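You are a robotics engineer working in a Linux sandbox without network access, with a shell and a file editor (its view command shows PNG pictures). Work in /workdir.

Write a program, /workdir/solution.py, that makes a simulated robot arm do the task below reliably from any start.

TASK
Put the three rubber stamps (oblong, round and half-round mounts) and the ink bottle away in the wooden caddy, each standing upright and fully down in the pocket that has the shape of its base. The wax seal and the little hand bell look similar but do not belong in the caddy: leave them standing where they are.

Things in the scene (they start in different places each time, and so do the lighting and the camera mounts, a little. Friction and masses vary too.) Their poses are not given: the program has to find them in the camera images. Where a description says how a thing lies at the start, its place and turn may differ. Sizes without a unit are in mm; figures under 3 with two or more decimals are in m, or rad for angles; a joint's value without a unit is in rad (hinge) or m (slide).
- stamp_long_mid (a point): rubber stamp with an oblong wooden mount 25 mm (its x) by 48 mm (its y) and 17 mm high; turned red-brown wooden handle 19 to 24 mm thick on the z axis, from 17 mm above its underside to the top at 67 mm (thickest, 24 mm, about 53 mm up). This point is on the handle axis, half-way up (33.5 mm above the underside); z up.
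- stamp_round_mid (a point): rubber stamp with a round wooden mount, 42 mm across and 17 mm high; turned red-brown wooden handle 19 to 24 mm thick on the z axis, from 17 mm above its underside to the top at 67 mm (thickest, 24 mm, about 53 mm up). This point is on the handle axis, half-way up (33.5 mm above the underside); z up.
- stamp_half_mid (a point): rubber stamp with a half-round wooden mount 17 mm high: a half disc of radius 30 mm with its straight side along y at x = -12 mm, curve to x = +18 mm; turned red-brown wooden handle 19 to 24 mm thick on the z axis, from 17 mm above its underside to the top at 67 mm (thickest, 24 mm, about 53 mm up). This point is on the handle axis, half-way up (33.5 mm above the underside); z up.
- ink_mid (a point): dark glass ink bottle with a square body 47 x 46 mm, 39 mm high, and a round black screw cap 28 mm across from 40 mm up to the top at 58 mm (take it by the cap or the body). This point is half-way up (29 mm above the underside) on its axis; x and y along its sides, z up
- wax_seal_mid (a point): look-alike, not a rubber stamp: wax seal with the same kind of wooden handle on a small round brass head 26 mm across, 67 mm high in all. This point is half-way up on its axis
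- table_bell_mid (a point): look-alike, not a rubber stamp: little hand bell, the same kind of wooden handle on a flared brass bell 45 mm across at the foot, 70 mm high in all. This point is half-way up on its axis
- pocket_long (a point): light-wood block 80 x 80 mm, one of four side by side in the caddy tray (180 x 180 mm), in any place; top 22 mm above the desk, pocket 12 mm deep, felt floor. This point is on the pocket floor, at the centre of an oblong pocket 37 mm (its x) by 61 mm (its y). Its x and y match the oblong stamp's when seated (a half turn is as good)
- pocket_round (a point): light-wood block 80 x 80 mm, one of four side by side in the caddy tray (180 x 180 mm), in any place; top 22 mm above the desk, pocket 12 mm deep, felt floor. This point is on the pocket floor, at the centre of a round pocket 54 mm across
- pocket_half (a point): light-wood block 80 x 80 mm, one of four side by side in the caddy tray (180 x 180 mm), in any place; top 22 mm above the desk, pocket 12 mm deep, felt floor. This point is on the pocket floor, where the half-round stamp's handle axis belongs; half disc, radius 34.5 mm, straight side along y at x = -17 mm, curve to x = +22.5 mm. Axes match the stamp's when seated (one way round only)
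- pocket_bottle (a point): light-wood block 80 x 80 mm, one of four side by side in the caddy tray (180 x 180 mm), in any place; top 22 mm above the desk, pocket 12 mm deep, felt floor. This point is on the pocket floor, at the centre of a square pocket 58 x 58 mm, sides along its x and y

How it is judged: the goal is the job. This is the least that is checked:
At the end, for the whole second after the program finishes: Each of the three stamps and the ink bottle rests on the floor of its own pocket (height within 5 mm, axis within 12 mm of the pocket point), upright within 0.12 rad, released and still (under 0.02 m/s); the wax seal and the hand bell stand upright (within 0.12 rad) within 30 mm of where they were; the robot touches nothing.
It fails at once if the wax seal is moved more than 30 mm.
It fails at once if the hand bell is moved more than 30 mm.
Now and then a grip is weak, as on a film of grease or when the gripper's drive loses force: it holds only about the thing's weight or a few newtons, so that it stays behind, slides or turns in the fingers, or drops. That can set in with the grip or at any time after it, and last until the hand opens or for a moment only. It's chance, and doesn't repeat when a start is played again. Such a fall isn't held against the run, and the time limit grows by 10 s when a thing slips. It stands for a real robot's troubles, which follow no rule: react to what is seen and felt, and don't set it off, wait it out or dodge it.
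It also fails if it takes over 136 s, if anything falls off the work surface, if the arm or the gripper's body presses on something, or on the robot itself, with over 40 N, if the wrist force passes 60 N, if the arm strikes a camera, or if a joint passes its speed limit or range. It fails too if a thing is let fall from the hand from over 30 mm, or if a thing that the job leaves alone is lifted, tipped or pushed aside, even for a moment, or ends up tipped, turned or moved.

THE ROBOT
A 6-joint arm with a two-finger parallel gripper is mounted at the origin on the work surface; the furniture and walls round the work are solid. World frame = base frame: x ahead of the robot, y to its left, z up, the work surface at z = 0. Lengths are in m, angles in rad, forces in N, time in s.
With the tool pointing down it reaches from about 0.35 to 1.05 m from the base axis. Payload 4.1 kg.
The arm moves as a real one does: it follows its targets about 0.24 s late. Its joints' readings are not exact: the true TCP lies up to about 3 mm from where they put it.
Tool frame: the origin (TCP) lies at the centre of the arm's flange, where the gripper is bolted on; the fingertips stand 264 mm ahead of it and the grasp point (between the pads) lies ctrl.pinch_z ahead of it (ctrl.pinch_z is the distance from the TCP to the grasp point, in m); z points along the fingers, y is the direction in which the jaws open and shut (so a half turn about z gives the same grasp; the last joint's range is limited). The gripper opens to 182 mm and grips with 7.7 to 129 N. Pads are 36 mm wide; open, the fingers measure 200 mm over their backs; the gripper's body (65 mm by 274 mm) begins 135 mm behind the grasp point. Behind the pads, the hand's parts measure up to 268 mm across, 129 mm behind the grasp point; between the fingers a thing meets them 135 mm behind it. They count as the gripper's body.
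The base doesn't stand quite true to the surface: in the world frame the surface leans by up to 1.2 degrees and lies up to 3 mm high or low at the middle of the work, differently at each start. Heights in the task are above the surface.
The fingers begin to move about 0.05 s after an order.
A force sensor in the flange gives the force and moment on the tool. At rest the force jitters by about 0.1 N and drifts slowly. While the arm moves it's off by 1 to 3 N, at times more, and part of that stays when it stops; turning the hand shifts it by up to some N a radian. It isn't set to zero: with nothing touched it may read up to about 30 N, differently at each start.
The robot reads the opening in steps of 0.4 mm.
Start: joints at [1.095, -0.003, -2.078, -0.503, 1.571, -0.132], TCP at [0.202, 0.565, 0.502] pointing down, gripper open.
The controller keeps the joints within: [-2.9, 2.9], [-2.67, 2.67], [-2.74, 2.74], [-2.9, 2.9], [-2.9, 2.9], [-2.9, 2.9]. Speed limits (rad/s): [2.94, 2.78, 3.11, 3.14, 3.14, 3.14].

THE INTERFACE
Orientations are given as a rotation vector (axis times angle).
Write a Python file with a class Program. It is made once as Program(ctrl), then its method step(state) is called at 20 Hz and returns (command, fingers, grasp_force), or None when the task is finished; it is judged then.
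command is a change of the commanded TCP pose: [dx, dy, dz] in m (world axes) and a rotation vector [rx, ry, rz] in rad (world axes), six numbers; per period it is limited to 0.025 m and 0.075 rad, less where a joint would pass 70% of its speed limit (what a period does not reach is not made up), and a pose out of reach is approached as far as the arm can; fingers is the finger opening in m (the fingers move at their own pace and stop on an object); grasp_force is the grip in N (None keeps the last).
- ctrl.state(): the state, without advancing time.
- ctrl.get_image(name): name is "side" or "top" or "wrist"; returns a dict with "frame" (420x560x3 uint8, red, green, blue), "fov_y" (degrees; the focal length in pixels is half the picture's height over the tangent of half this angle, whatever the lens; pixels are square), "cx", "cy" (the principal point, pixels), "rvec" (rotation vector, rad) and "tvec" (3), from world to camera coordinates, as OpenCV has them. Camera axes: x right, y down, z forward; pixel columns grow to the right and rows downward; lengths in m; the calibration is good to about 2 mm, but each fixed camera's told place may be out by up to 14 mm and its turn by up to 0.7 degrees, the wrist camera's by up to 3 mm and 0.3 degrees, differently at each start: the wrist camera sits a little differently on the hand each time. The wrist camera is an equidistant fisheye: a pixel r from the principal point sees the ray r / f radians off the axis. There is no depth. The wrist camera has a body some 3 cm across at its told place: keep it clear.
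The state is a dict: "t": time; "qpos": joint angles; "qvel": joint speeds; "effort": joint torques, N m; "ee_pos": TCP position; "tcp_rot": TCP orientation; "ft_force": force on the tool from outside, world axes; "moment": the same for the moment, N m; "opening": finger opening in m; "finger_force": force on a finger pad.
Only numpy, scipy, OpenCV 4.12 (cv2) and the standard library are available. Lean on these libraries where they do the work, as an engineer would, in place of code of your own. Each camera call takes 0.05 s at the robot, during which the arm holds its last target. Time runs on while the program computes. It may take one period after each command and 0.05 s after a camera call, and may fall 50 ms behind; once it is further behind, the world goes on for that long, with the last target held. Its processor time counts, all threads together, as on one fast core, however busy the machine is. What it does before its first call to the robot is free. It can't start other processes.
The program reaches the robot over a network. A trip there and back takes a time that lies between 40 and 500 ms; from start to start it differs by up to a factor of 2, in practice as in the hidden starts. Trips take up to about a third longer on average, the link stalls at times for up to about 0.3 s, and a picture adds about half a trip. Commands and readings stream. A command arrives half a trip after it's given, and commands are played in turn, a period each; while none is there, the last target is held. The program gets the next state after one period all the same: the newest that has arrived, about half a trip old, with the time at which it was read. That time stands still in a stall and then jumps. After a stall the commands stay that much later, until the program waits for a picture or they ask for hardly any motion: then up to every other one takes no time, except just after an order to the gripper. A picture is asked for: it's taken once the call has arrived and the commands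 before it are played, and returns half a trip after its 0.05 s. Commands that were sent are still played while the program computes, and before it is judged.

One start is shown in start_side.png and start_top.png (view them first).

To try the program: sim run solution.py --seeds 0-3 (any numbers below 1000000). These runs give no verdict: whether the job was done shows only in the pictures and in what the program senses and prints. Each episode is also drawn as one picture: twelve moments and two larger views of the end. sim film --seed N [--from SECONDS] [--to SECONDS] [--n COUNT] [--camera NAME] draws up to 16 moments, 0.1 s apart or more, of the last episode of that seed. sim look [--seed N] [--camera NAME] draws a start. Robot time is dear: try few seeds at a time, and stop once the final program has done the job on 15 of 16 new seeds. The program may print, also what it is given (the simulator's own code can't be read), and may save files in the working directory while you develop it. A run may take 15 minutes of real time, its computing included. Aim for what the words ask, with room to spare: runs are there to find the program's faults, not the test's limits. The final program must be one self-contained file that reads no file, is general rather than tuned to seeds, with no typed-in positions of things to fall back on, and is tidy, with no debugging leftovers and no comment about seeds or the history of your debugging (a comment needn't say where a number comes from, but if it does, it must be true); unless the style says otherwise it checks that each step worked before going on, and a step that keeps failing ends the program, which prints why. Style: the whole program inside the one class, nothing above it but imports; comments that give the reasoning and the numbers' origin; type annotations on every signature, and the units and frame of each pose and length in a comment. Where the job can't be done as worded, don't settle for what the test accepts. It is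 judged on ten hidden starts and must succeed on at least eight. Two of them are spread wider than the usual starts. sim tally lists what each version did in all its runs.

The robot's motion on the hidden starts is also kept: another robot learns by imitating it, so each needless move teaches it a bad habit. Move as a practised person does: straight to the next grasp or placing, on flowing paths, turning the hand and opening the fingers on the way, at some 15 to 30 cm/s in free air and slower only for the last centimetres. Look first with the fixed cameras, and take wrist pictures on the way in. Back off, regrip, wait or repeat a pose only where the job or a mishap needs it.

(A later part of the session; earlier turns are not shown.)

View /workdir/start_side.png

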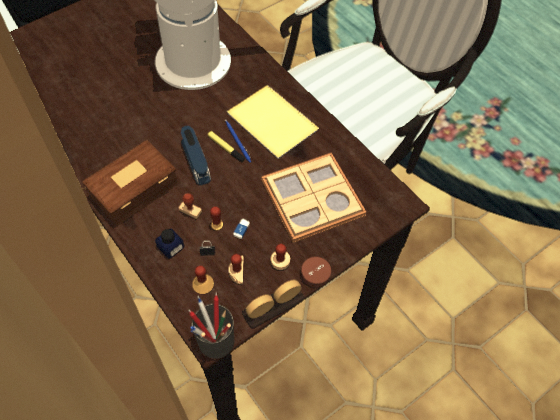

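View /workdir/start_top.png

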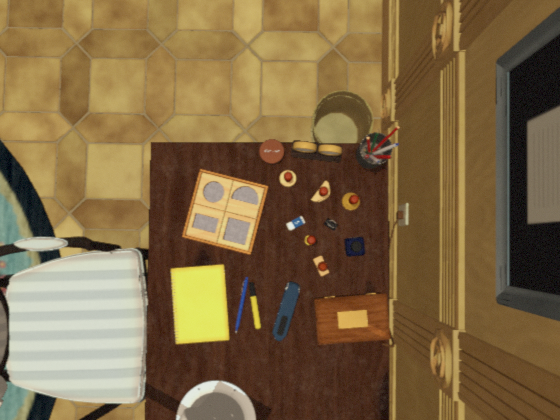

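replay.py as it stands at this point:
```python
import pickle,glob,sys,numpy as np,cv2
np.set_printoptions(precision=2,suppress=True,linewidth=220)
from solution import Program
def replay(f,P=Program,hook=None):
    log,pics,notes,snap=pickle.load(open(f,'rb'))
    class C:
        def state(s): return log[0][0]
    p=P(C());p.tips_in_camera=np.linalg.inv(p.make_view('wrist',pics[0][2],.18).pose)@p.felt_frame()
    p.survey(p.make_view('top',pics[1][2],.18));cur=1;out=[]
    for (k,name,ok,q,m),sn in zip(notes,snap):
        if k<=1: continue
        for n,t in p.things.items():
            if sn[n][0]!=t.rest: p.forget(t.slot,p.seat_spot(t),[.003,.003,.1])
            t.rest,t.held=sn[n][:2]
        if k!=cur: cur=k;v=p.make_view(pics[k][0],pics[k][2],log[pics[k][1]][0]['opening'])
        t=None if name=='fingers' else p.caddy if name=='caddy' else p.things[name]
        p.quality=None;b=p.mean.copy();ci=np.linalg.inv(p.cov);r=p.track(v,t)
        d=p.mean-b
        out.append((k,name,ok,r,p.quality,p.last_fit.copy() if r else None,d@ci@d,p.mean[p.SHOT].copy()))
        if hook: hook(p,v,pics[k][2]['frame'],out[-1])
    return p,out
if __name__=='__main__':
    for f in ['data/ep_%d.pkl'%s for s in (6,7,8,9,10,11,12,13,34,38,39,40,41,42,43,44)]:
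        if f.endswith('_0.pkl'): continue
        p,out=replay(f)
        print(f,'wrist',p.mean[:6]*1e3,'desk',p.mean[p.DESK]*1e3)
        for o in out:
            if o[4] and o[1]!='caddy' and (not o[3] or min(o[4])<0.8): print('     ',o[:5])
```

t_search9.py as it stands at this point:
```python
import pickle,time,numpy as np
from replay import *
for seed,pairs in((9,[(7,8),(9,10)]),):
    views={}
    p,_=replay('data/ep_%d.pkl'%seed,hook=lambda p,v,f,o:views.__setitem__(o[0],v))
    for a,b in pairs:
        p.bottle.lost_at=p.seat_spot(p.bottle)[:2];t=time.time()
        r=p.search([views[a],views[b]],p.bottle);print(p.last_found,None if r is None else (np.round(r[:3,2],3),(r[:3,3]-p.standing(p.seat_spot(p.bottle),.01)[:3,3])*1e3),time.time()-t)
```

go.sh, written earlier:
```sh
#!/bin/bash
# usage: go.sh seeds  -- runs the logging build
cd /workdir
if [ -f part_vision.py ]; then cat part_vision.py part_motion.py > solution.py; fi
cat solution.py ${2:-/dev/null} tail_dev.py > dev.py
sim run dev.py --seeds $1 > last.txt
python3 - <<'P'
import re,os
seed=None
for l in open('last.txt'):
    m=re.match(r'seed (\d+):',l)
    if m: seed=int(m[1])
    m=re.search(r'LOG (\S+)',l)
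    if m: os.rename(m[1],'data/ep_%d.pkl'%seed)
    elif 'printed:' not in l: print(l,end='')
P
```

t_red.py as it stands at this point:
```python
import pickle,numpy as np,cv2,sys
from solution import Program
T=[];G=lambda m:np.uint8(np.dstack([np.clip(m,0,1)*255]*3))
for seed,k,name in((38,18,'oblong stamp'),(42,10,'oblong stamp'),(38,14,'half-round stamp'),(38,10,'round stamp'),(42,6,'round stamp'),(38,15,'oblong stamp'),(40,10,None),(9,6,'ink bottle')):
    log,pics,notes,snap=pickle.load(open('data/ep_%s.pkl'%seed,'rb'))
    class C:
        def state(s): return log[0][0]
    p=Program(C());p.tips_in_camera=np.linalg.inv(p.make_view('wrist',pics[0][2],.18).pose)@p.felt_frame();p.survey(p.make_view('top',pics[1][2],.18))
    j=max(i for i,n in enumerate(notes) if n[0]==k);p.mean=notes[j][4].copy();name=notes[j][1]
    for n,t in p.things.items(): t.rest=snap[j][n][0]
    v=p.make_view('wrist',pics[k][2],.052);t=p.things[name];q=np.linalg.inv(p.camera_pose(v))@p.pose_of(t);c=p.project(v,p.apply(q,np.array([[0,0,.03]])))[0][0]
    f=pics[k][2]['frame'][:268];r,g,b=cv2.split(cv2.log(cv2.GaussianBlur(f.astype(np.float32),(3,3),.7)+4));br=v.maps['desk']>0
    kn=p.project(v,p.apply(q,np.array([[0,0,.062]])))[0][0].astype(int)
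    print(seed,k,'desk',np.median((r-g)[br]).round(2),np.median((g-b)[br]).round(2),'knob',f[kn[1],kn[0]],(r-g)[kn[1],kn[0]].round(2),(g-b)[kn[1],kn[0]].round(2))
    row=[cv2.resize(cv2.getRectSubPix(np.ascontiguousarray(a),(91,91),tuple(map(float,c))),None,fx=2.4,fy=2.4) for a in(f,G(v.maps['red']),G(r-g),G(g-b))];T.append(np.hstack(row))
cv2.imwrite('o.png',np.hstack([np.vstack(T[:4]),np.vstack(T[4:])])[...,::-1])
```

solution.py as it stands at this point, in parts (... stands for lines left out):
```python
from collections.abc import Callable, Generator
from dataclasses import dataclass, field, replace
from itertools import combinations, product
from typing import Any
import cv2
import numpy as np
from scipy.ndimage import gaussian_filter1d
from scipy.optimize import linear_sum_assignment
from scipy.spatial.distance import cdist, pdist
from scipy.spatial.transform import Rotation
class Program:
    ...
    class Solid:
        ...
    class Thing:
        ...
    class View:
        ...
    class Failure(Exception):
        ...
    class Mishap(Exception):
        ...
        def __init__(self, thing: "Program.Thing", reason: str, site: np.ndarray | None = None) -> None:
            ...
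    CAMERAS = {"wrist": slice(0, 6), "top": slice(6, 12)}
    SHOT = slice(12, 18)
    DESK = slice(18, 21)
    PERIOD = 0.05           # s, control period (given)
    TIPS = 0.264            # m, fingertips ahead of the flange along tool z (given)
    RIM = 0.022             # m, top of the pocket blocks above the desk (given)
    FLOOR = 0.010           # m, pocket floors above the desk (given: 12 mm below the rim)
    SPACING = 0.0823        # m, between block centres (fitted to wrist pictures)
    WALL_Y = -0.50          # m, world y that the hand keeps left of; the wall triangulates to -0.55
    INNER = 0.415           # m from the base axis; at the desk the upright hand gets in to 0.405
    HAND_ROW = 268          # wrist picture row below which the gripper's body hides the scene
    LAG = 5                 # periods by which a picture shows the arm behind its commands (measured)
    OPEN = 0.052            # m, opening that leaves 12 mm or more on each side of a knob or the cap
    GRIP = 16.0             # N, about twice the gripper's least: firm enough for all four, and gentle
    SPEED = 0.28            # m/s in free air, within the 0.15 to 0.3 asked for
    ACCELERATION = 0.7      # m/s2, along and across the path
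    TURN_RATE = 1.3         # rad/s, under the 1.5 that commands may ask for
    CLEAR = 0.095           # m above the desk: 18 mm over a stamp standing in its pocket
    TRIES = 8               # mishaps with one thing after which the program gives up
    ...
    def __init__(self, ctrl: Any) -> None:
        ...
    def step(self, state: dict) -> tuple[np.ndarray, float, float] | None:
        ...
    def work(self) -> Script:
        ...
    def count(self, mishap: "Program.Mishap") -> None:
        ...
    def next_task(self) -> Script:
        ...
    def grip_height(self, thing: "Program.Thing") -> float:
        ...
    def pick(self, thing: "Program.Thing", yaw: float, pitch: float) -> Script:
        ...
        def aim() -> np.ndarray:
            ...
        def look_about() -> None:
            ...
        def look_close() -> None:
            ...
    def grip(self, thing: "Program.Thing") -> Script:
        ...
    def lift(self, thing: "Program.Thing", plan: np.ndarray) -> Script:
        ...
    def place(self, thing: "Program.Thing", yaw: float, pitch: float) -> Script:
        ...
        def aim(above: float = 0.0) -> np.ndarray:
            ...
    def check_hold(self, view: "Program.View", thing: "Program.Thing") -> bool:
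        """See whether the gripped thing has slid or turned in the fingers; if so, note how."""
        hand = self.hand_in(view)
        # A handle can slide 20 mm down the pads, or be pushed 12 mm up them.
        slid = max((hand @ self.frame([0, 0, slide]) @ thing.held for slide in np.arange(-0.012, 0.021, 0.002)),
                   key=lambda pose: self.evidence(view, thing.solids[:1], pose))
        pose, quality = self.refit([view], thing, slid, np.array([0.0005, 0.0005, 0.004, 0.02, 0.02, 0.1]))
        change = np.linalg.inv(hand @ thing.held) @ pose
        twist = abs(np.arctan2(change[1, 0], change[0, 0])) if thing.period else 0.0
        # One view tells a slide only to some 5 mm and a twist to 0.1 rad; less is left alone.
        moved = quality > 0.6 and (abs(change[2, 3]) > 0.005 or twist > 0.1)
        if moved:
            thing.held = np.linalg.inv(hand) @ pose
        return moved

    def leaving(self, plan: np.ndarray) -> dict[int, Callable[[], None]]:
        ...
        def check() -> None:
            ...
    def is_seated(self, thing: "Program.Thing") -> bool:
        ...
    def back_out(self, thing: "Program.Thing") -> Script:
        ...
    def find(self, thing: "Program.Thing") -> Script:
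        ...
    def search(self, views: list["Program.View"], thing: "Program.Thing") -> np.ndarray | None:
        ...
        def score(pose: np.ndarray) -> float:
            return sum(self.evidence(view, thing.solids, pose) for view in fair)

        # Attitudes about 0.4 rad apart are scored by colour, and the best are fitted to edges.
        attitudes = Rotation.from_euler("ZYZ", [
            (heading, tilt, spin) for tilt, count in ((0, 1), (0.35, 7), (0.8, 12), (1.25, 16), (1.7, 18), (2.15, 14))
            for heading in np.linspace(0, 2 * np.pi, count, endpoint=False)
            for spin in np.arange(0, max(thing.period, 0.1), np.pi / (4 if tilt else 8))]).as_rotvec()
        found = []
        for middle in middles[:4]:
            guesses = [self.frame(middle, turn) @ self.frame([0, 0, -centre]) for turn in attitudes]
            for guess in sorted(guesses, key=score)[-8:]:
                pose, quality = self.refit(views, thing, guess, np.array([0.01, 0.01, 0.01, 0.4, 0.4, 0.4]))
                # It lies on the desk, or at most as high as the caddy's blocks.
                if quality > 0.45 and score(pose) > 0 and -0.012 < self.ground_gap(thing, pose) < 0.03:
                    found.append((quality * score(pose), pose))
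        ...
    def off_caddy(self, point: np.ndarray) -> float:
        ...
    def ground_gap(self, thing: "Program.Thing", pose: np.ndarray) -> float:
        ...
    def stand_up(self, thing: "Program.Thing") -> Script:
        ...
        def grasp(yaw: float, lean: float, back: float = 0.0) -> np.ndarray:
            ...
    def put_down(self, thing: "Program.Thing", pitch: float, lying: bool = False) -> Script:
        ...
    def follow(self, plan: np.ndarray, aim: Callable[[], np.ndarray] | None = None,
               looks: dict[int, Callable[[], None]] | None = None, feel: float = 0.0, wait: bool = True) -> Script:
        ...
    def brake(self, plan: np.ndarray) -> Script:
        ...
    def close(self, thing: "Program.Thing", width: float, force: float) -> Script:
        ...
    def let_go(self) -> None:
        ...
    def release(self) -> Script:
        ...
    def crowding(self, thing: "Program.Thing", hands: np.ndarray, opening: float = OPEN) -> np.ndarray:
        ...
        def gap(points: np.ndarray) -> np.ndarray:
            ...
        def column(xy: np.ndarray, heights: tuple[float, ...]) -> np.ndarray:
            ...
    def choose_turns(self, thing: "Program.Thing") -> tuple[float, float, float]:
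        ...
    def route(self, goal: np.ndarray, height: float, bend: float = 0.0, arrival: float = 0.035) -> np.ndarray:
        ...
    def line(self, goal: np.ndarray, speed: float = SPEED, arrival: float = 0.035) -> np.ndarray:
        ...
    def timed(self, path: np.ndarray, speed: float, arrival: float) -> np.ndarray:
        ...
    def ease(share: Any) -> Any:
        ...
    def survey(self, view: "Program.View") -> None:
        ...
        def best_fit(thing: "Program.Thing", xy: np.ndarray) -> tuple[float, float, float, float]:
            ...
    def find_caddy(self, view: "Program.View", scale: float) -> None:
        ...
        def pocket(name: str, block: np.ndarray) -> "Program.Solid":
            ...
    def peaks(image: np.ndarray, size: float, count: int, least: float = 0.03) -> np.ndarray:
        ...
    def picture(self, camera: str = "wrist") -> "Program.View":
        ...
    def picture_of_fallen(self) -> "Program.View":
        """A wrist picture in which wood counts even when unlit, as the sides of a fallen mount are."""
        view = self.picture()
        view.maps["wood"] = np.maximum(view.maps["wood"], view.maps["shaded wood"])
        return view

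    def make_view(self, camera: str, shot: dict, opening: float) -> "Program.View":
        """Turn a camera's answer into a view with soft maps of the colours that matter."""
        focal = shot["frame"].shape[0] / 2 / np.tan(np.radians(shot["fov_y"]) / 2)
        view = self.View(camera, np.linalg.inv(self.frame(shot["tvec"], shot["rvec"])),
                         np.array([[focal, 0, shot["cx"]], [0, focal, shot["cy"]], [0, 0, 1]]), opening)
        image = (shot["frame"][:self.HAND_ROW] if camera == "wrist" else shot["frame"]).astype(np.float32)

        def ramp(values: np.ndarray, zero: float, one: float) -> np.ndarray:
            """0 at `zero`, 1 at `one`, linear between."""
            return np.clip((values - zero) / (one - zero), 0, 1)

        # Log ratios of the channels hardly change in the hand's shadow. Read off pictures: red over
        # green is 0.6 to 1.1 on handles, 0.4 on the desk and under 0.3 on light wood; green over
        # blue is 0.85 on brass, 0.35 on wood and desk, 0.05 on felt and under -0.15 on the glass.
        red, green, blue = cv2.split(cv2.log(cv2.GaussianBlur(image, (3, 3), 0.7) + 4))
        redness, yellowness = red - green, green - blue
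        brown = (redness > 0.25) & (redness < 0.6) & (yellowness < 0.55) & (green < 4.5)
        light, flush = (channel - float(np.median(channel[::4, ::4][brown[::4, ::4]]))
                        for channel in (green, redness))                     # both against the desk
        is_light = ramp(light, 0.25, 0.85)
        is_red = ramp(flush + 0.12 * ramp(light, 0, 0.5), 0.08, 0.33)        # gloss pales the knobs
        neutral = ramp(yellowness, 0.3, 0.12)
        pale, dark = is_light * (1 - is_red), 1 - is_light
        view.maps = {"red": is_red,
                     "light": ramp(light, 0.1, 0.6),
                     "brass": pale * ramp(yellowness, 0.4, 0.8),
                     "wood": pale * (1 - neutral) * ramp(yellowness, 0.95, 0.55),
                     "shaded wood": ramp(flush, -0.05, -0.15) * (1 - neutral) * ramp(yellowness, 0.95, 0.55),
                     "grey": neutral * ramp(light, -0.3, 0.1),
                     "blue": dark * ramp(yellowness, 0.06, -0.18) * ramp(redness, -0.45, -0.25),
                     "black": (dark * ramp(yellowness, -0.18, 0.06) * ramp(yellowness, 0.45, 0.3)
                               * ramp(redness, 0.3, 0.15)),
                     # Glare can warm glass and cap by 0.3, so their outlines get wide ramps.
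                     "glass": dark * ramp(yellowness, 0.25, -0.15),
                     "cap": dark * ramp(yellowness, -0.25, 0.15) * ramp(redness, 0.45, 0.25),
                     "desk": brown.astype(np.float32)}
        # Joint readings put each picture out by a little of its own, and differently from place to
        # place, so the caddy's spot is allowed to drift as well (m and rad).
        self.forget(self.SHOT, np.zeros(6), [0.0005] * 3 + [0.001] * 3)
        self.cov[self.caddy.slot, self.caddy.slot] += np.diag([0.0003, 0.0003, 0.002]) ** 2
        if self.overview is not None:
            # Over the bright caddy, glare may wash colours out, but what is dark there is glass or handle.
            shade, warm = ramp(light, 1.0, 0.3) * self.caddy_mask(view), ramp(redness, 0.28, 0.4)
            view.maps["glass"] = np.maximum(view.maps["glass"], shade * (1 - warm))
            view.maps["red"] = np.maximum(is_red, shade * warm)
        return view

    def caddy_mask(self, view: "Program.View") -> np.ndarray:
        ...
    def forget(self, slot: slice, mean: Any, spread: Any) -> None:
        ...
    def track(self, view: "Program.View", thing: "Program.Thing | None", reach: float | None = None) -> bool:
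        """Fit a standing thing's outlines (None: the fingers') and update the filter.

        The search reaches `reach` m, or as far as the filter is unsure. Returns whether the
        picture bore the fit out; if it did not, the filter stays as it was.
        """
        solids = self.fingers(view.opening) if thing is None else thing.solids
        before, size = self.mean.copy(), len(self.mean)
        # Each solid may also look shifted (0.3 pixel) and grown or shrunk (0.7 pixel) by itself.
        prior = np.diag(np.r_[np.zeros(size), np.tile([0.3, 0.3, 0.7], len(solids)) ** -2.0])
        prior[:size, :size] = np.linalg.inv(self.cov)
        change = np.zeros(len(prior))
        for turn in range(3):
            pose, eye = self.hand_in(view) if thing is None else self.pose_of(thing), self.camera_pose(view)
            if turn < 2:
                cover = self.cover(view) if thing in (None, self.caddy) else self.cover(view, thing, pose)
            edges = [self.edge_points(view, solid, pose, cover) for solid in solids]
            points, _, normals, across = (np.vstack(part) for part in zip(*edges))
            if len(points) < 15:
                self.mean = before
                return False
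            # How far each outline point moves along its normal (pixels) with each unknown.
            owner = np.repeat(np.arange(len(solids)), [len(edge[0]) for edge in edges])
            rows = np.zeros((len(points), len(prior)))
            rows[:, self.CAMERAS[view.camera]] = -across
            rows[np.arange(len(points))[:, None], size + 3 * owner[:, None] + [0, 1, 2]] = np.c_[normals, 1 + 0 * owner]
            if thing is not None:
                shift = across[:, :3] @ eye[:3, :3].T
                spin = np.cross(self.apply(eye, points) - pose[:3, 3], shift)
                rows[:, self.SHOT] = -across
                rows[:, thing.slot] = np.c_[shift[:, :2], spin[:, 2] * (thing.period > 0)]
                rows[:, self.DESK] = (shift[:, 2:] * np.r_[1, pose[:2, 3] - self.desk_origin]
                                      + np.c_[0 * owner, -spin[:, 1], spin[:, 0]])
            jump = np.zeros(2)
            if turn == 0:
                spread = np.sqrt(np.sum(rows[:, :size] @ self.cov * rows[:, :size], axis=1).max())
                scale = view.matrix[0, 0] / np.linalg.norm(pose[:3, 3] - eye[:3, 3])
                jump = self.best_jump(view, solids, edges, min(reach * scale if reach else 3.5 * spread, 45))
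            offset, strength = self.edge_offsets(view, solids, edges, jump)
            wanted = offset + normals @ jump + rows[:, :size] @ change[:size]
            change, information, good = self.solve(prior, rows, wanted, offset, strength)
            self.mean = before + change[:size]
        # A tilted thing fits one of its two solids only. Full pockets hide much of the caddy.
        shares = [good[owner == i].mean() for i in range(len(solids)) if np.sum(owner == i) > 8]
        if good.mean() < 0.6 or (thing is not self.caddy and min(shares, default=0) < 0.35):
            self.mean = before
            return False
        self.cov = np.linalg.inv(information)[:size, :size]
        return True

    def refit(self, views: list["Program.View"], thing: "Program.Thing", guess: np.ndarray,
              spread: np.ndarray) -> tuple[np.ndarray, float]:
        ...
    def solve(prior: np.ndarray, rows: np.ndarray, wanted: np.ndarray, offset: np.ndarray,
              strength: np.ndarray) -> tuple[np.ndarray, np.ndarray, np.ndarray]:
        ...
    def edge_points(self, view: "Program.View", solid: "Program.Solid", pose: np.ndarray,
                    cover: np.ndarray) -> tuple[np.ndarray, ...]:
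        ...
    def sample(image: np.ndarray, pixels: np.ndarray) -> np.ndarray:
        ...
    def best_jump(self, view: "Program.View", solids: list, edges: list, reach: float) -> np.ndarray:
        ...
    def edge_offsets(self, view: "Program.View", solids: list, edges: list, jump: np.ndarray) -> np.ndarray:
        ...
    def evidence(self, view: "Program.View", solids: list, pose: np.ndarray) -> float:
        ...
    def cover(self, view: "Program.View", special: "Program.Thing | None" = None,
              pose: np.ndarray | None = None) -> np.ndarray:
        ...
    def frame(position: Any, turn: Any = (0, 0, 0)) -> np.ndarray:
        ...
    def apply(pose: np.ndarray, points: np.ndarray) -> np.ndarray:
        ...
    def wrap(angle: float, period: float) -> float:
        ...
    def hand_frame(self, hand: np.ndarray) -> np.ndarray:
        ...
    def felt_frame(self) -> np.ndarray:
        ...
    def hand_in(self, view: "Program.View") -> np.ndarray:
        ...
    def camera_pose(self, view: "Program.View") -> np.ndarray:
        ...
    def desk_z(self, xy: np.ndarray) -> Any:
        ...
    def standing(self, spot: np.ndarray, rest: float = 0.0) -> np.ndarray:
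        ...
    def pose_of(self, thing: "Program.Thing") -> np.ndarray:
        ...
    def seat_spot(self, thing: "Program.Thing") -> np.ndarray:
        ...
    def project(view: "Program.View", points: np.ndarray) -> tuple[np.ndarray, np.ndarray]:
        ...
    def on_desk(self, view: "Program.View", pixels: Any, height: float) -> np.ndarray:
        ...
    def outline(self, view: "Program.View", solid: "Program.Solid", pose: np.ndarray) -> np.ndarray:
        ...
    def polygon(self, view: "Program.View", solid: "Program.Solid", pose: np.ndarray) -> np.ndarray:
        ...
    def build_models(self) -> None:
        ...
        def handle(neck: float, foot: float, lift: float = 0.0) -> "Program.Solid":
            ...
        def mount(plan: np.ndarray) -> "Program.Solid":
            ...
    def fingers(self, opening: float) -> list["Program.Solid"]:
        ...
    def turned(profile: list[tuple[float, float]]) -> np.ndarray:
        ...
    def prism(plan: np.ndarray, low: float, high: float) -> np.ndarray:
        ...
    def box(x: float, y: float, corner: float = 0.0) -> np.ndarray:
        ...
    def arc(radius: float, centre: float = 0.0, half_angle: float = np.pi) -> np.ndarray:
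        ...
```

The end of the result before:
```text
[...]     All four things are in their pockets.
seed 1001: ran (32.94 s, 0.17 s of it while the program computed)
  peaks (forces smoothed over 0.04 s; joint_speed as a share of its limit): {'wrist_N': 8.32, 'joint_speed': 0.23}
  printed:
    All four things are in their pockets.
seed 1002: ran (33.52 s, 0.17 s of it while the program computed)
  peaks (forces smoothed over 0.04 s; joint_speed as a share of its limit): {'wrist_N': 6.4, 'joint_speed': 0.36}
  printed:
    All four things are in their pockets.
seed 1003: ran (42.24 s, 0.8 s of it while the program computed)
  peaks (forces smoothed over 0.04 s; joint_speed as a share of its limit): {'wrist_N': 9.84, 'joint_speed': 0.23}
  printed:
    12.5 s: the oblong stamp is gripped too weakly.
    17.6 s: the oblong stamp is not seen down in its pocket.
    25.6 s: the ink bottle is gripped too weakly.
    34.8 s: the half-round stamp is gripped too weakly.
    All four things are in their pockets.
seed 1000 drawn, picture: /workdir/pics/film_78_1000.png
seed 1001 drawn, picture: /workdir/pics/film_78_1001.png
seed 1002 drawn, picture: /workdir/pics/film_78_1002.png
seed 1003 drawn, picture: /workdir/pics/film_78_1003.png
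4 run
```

```bash
cd /workdir && export OMP_NUM_THREADS=1 OPENBLAS_NUM_THREADS=1; cat > mkdbg.py <<'E'
s=open('solution.py').read()
def after(a,line):
    global s
    i=s.index(a);j=s.index('\n',i)+1;s=s[:j]+line+'\n'+s[j:]
after("twist = abs(np.arctan2(change[1, 0]","        self.last_hold = (round(change[2, 3] * 1000, 1), round(twist, 2), round(quality, 2))")
after("found.append((quality * score(pose), pose))","            self.last_found = sorted((round(f[0]), round(float(np.arccos(f[1][2, 2])), 2)) for f in found)")
after("shares = [good[owner == i]","        self.quality = np.round(shares, 2).tolist(); self.last_fit = change[size:]")
open('sol_dbg.py','w').write(s)
E
sed -i 's/^cat solution.py/python3 mkdbg.py; cat sol_dbg.py/' go.sh; sed -i 's/from solution import/from sol_dbg import/' replay.py t_search.py t_looks.py t_red.py; python3 mkdbg.py; sim film --seed 1003 --from 16 --to 19 --n 12 --camera wrist
```

View /workdir/pics/film_78_1003.png

```text
picture: /workdir/pics/part_4_1003.png
```

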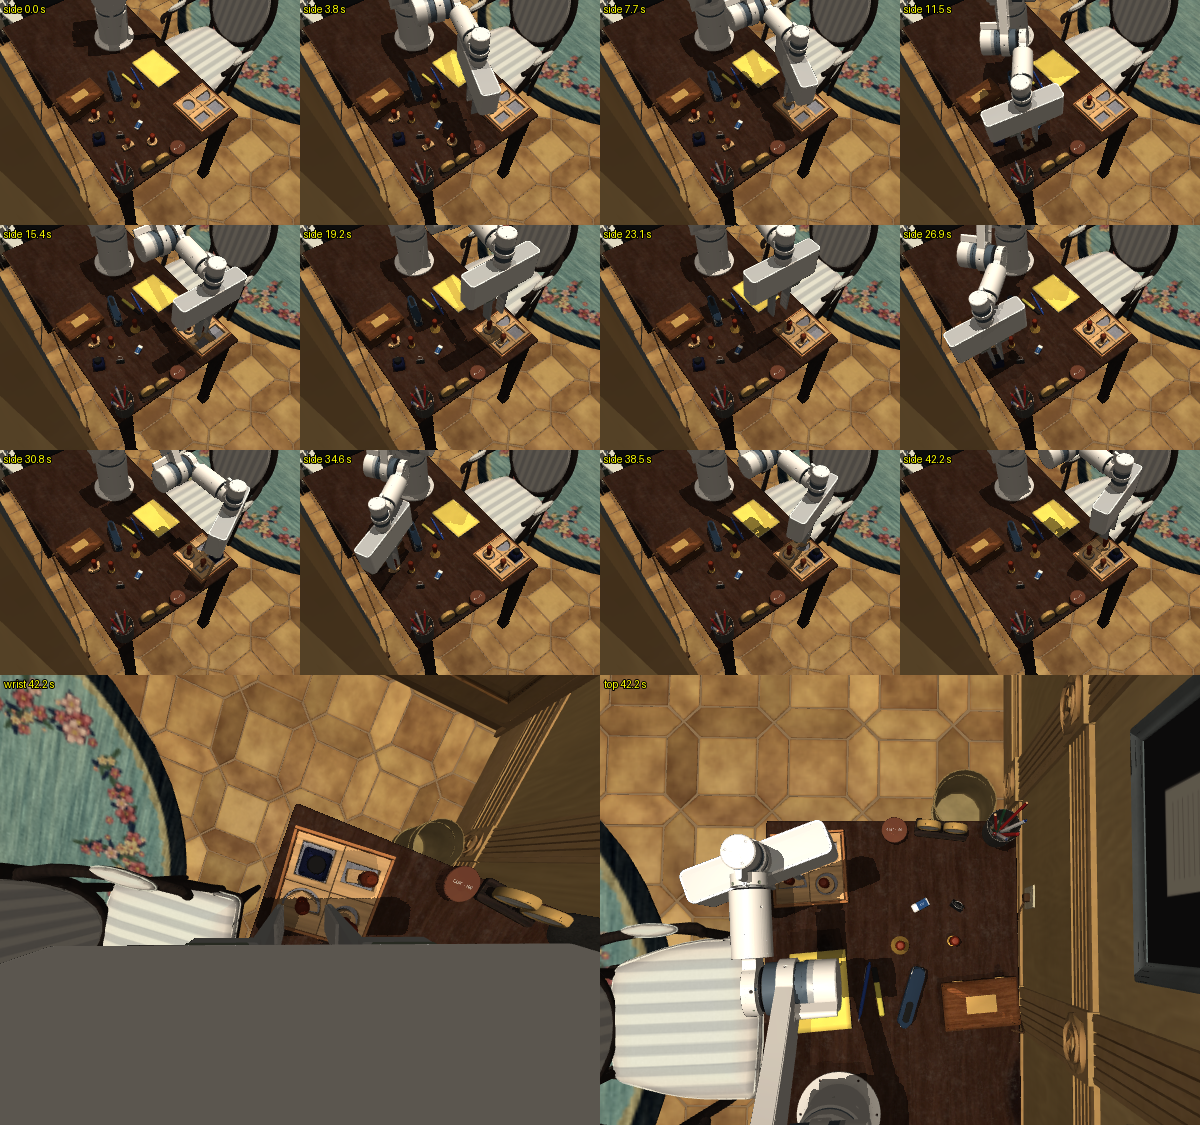

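```bash
cd /workdir && export OMP_NUM_THREADS=1 OPENBLAS_NUM_THREADS=1; ./go.sh 1003 | grep -v drawn; python3 - <<'E'
import pickle
n=pickle.load(open('data/ep_1003.pkl','rb'))[2]
print([(k,name[:6],ok,q) for k,name,ok,q,m in n if q and k>1 and name!='caddy'])
E
```

View /workdir/pics/part_4_1003.png

```text
seed 1003: ran (35.45 s, 0.16 s of it while the program computed)
  peaks (forces smoothed over 0.04 s; joint_speed as a share of its limit): {'wrist_N': 11.44, 'joint_speed': 0.23}
    All four things are in their pockets.
    holds [(-0.7, 0.0, 1.0), (-1.4, 0.01, 0.47), (-2.2, 0.15, 0.68), (0.3, 0.0, 0.62)]
1 run
[(3, 'finger', True, [0.87, 1.0]), (3, 'round ', True, [1.0, 1.0]), (4, 'round ', True, [1.0]), (6, 'round ', True, [1.0, 0.94]), (7, 'oblong', True, [1.0, 0.93]), (10, 'oblong', True, [1.0, 0.44]), (11, 'ink bo', True, [1.0, 1.0]), (12, 'ink bo', True, [0.88, 1.0]), (14, 'ink bo', True, [0.92, 0.74]), (15, 'half-r', True, [1.0, 0.94]), (16, 'half-r', True, [0.85]), (18, 'half-r', True, [1.0, 0.67])]
```

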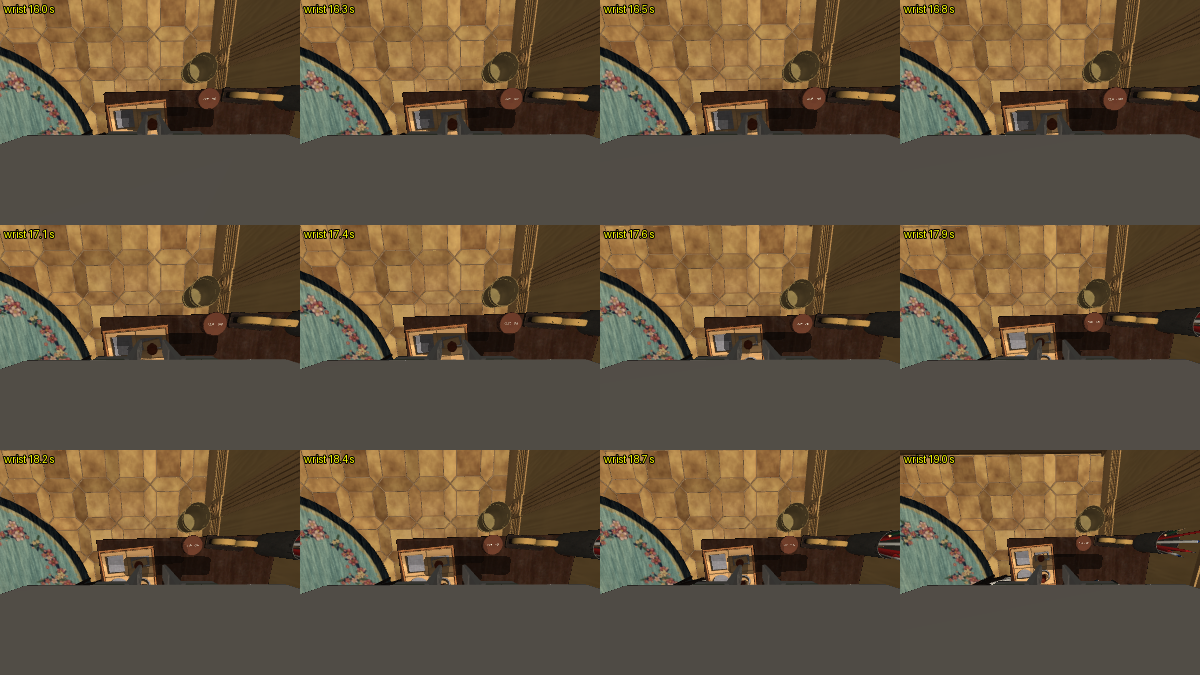

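```bash
cd /workdir && export OMP_NUM_THREADS=1 OPENBLAS_NUM_THREADS=1; python3 - <<'E'
s=open('solution.py').read()
a=s.index("            # Over the bright caddy, glare");b=s.index("        return view\n\n    def caddy_mask")
s=s[:a]+'''            # Over the caddy, glare and the hand's shadow spoil colours, but fewer need telling apart:
            # what is dark is glass or a handle, and what is neither that nor felt is wood.
            inside, warm = self.caddy_mask(view), ramp(redness, 0.28, 0.4)
            shade = inside * ramp(light, 1.0, 0.3)
            for colour, here in (("glass", shade * (1 - warm)), ("red", shade * warm),
                                 ("wood", inside * (1 - neutral) * (1 - shade * warm) * (1 - is_red))):
                view.maps[colour] = np.maximum(view.maps[colour], here)
'''+s[b:]
open('solution.py','w').write(s)
E
python3 mkdbg.py; sed -i 's/43,44)\]/43,44,1003)]/' replay.py; python3 replay.py | cut -c1-100 | grep -v "^data.*wrist" ; python3 t_search.py | cut -c1-150; python3 t_search9.py | cut -c1-220
sed -i 's/^for seed,k,name in.*/for seed,k,name in((1003,10,0),(1003,14,0),(1003,18,0),(1003,6,0),(38,18,0),(42,10,0),(13,6,0),(9,6,0)):/; s/(f,G(v.maps\[.red.\]),G(r-g),G(g-b))/(np.uint8(np.clip(f*1.6,0,255)),G(v.maps[t.solids[0].colour]),G(v.maps[t.solids[1].colour]),G(g-b))/' t_red.py; python3 t_red.py >/dev/null
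```

View /workdir/o.png

```text
      (3, 'ink bottle', True, True, [1.0, 0.79])
      (4, 'ink bottle', True, True, [0.94, 0.43])
      (11, 'ink bottle', True, True, [1.0, 0.79])
      (12, 'ink bottle', True, True, [1.0, 0.5])
      (12, 'ink bottle', True, True, [1.0, 0.48])
      (14, 'ink bottle', True, True, [1.0, 0.78])
      (15, 'ink bottle', True, True, [0.94, 0.39])
      (4, 'ink bottle', True, True, [0.75, 1.0])
      (6, 'ink bottle', False, True, [0.68, 0.98])
      (4, 'ink bottle', True, True, [0.76, 0.56])
      (6, 'ink bottle', True, True, [0.97, 0.7])
      (4, 'ink bottle', True, True, [0.67, 1.0])
      (15, 'oblong stamp', True, True, [0.66, 1.0])
      (17, 'oblong stamp', True, True, [0.79, 0.93])
      (12, 'ink bottle', True, True, [1.0, 0.79])
      (18, 'ink bottle', True, True, [0.53, 1.0])
      (14, 'ink bottle', True, True, [0.92, 0.74])
32 10 11 [(1591, 1.41), (1715, 1.41), (1994, 1.51), (2011, 1.51)] ([[0.537, -0.842, 0.062], [0.556, -0.085, 0.017]], np.float64(-0.0029)) 0.4
32 12 13 [(2301, 1.58), (2385, 1.59), (2498, 1.59), (2522, 1.59)] ([[0.536, -0.844, -0.019], [0.555, -0.084, 0.02]], np.float64(-0.0004)) 0.4
29 6 7 [(1302, 1.87), (1733, 1.85), (1739, 1.85), (1740, 1.85)] ([[-0.1, 0.955, -0.279], [0.585, -0.118, 0.028]], np.float64(-0.0019)) 0.7
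30 17 18 [(2157, 1.5), (2227, 1.39), (2256, 1.38), (2281, 1.39)] ([[0.953, -0.241, 0.184], [0.582, -0.347, 0.009]], np.float64(-0.0053)) 1.0
31 19 20 [(2776, 1.63), (2852, 1.63), (2868, 1.63), (2910, 1.63)] ([[-0.058, 0.997, -0.055], [0.535, -0.293, 0.026]], np.float64(0.0057)) 0.7
25 21 22 [(2907, 1.71), (3037, 1.68), (3043, 1.68), (3050, 1.68)] ([[0.594, 0.797, -0.11], [0.45, -0.302, 0.026]], np.float64(0.0039)) 1.0
26 18 19 [(1703, 1.35), (1711, 1.36), (1712, 1.36), (1738, 1.37)] ([[0.883, -0.425, 0.201], [0.475, -0.254, 0.022]], np.float64(0.0019)) 0.3
27 17 18 [(2005, 1.71), (2011, 1.71), (2034, 1.71), (2037, 1.71)] ([[-0.515, 0.847, -0.136], [0.431, -0.235, 0.023]], np.float64(0.0011)) 0.5
24 6 7 [(737, 0.15), (941, 1.44), (984, 1.44), (1095, 1.67)] ([[-0.871, -0.481, -0.1], [0.552, -0.077, 0.027]], np.float64(-0.0034)) 0.2
28 10 11 [(1745, 1.79), (1841, 1.92), (2213, 1.65), (2514, 1.69)] ([[-0.292, 0.949, -0.119], [0.569, -0.237, 0.026]], np.float64(-0.0039)) 0.2
[(1964, 1.79), (2765, 1.88), (2797, 1.86), (2822, 1.86), (3418, 0.05), (3467, 0.02)] (array([-0.02,  0.  ,  1.  ]), array([ 6.52,  1.69, -0.82])) 0.22005033493041992
[(2355, 1.95), (2502, 1.54), (2558, 1.6), (2661, 1.87), (2729, 2.18), (3028, 0.11), (3367, 0.02), (3383, 0.02)] (array([0.01, 0.02, 1.  ]), array([ 5.39,  1.19, -2.87])) 0.21780109405517578
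```

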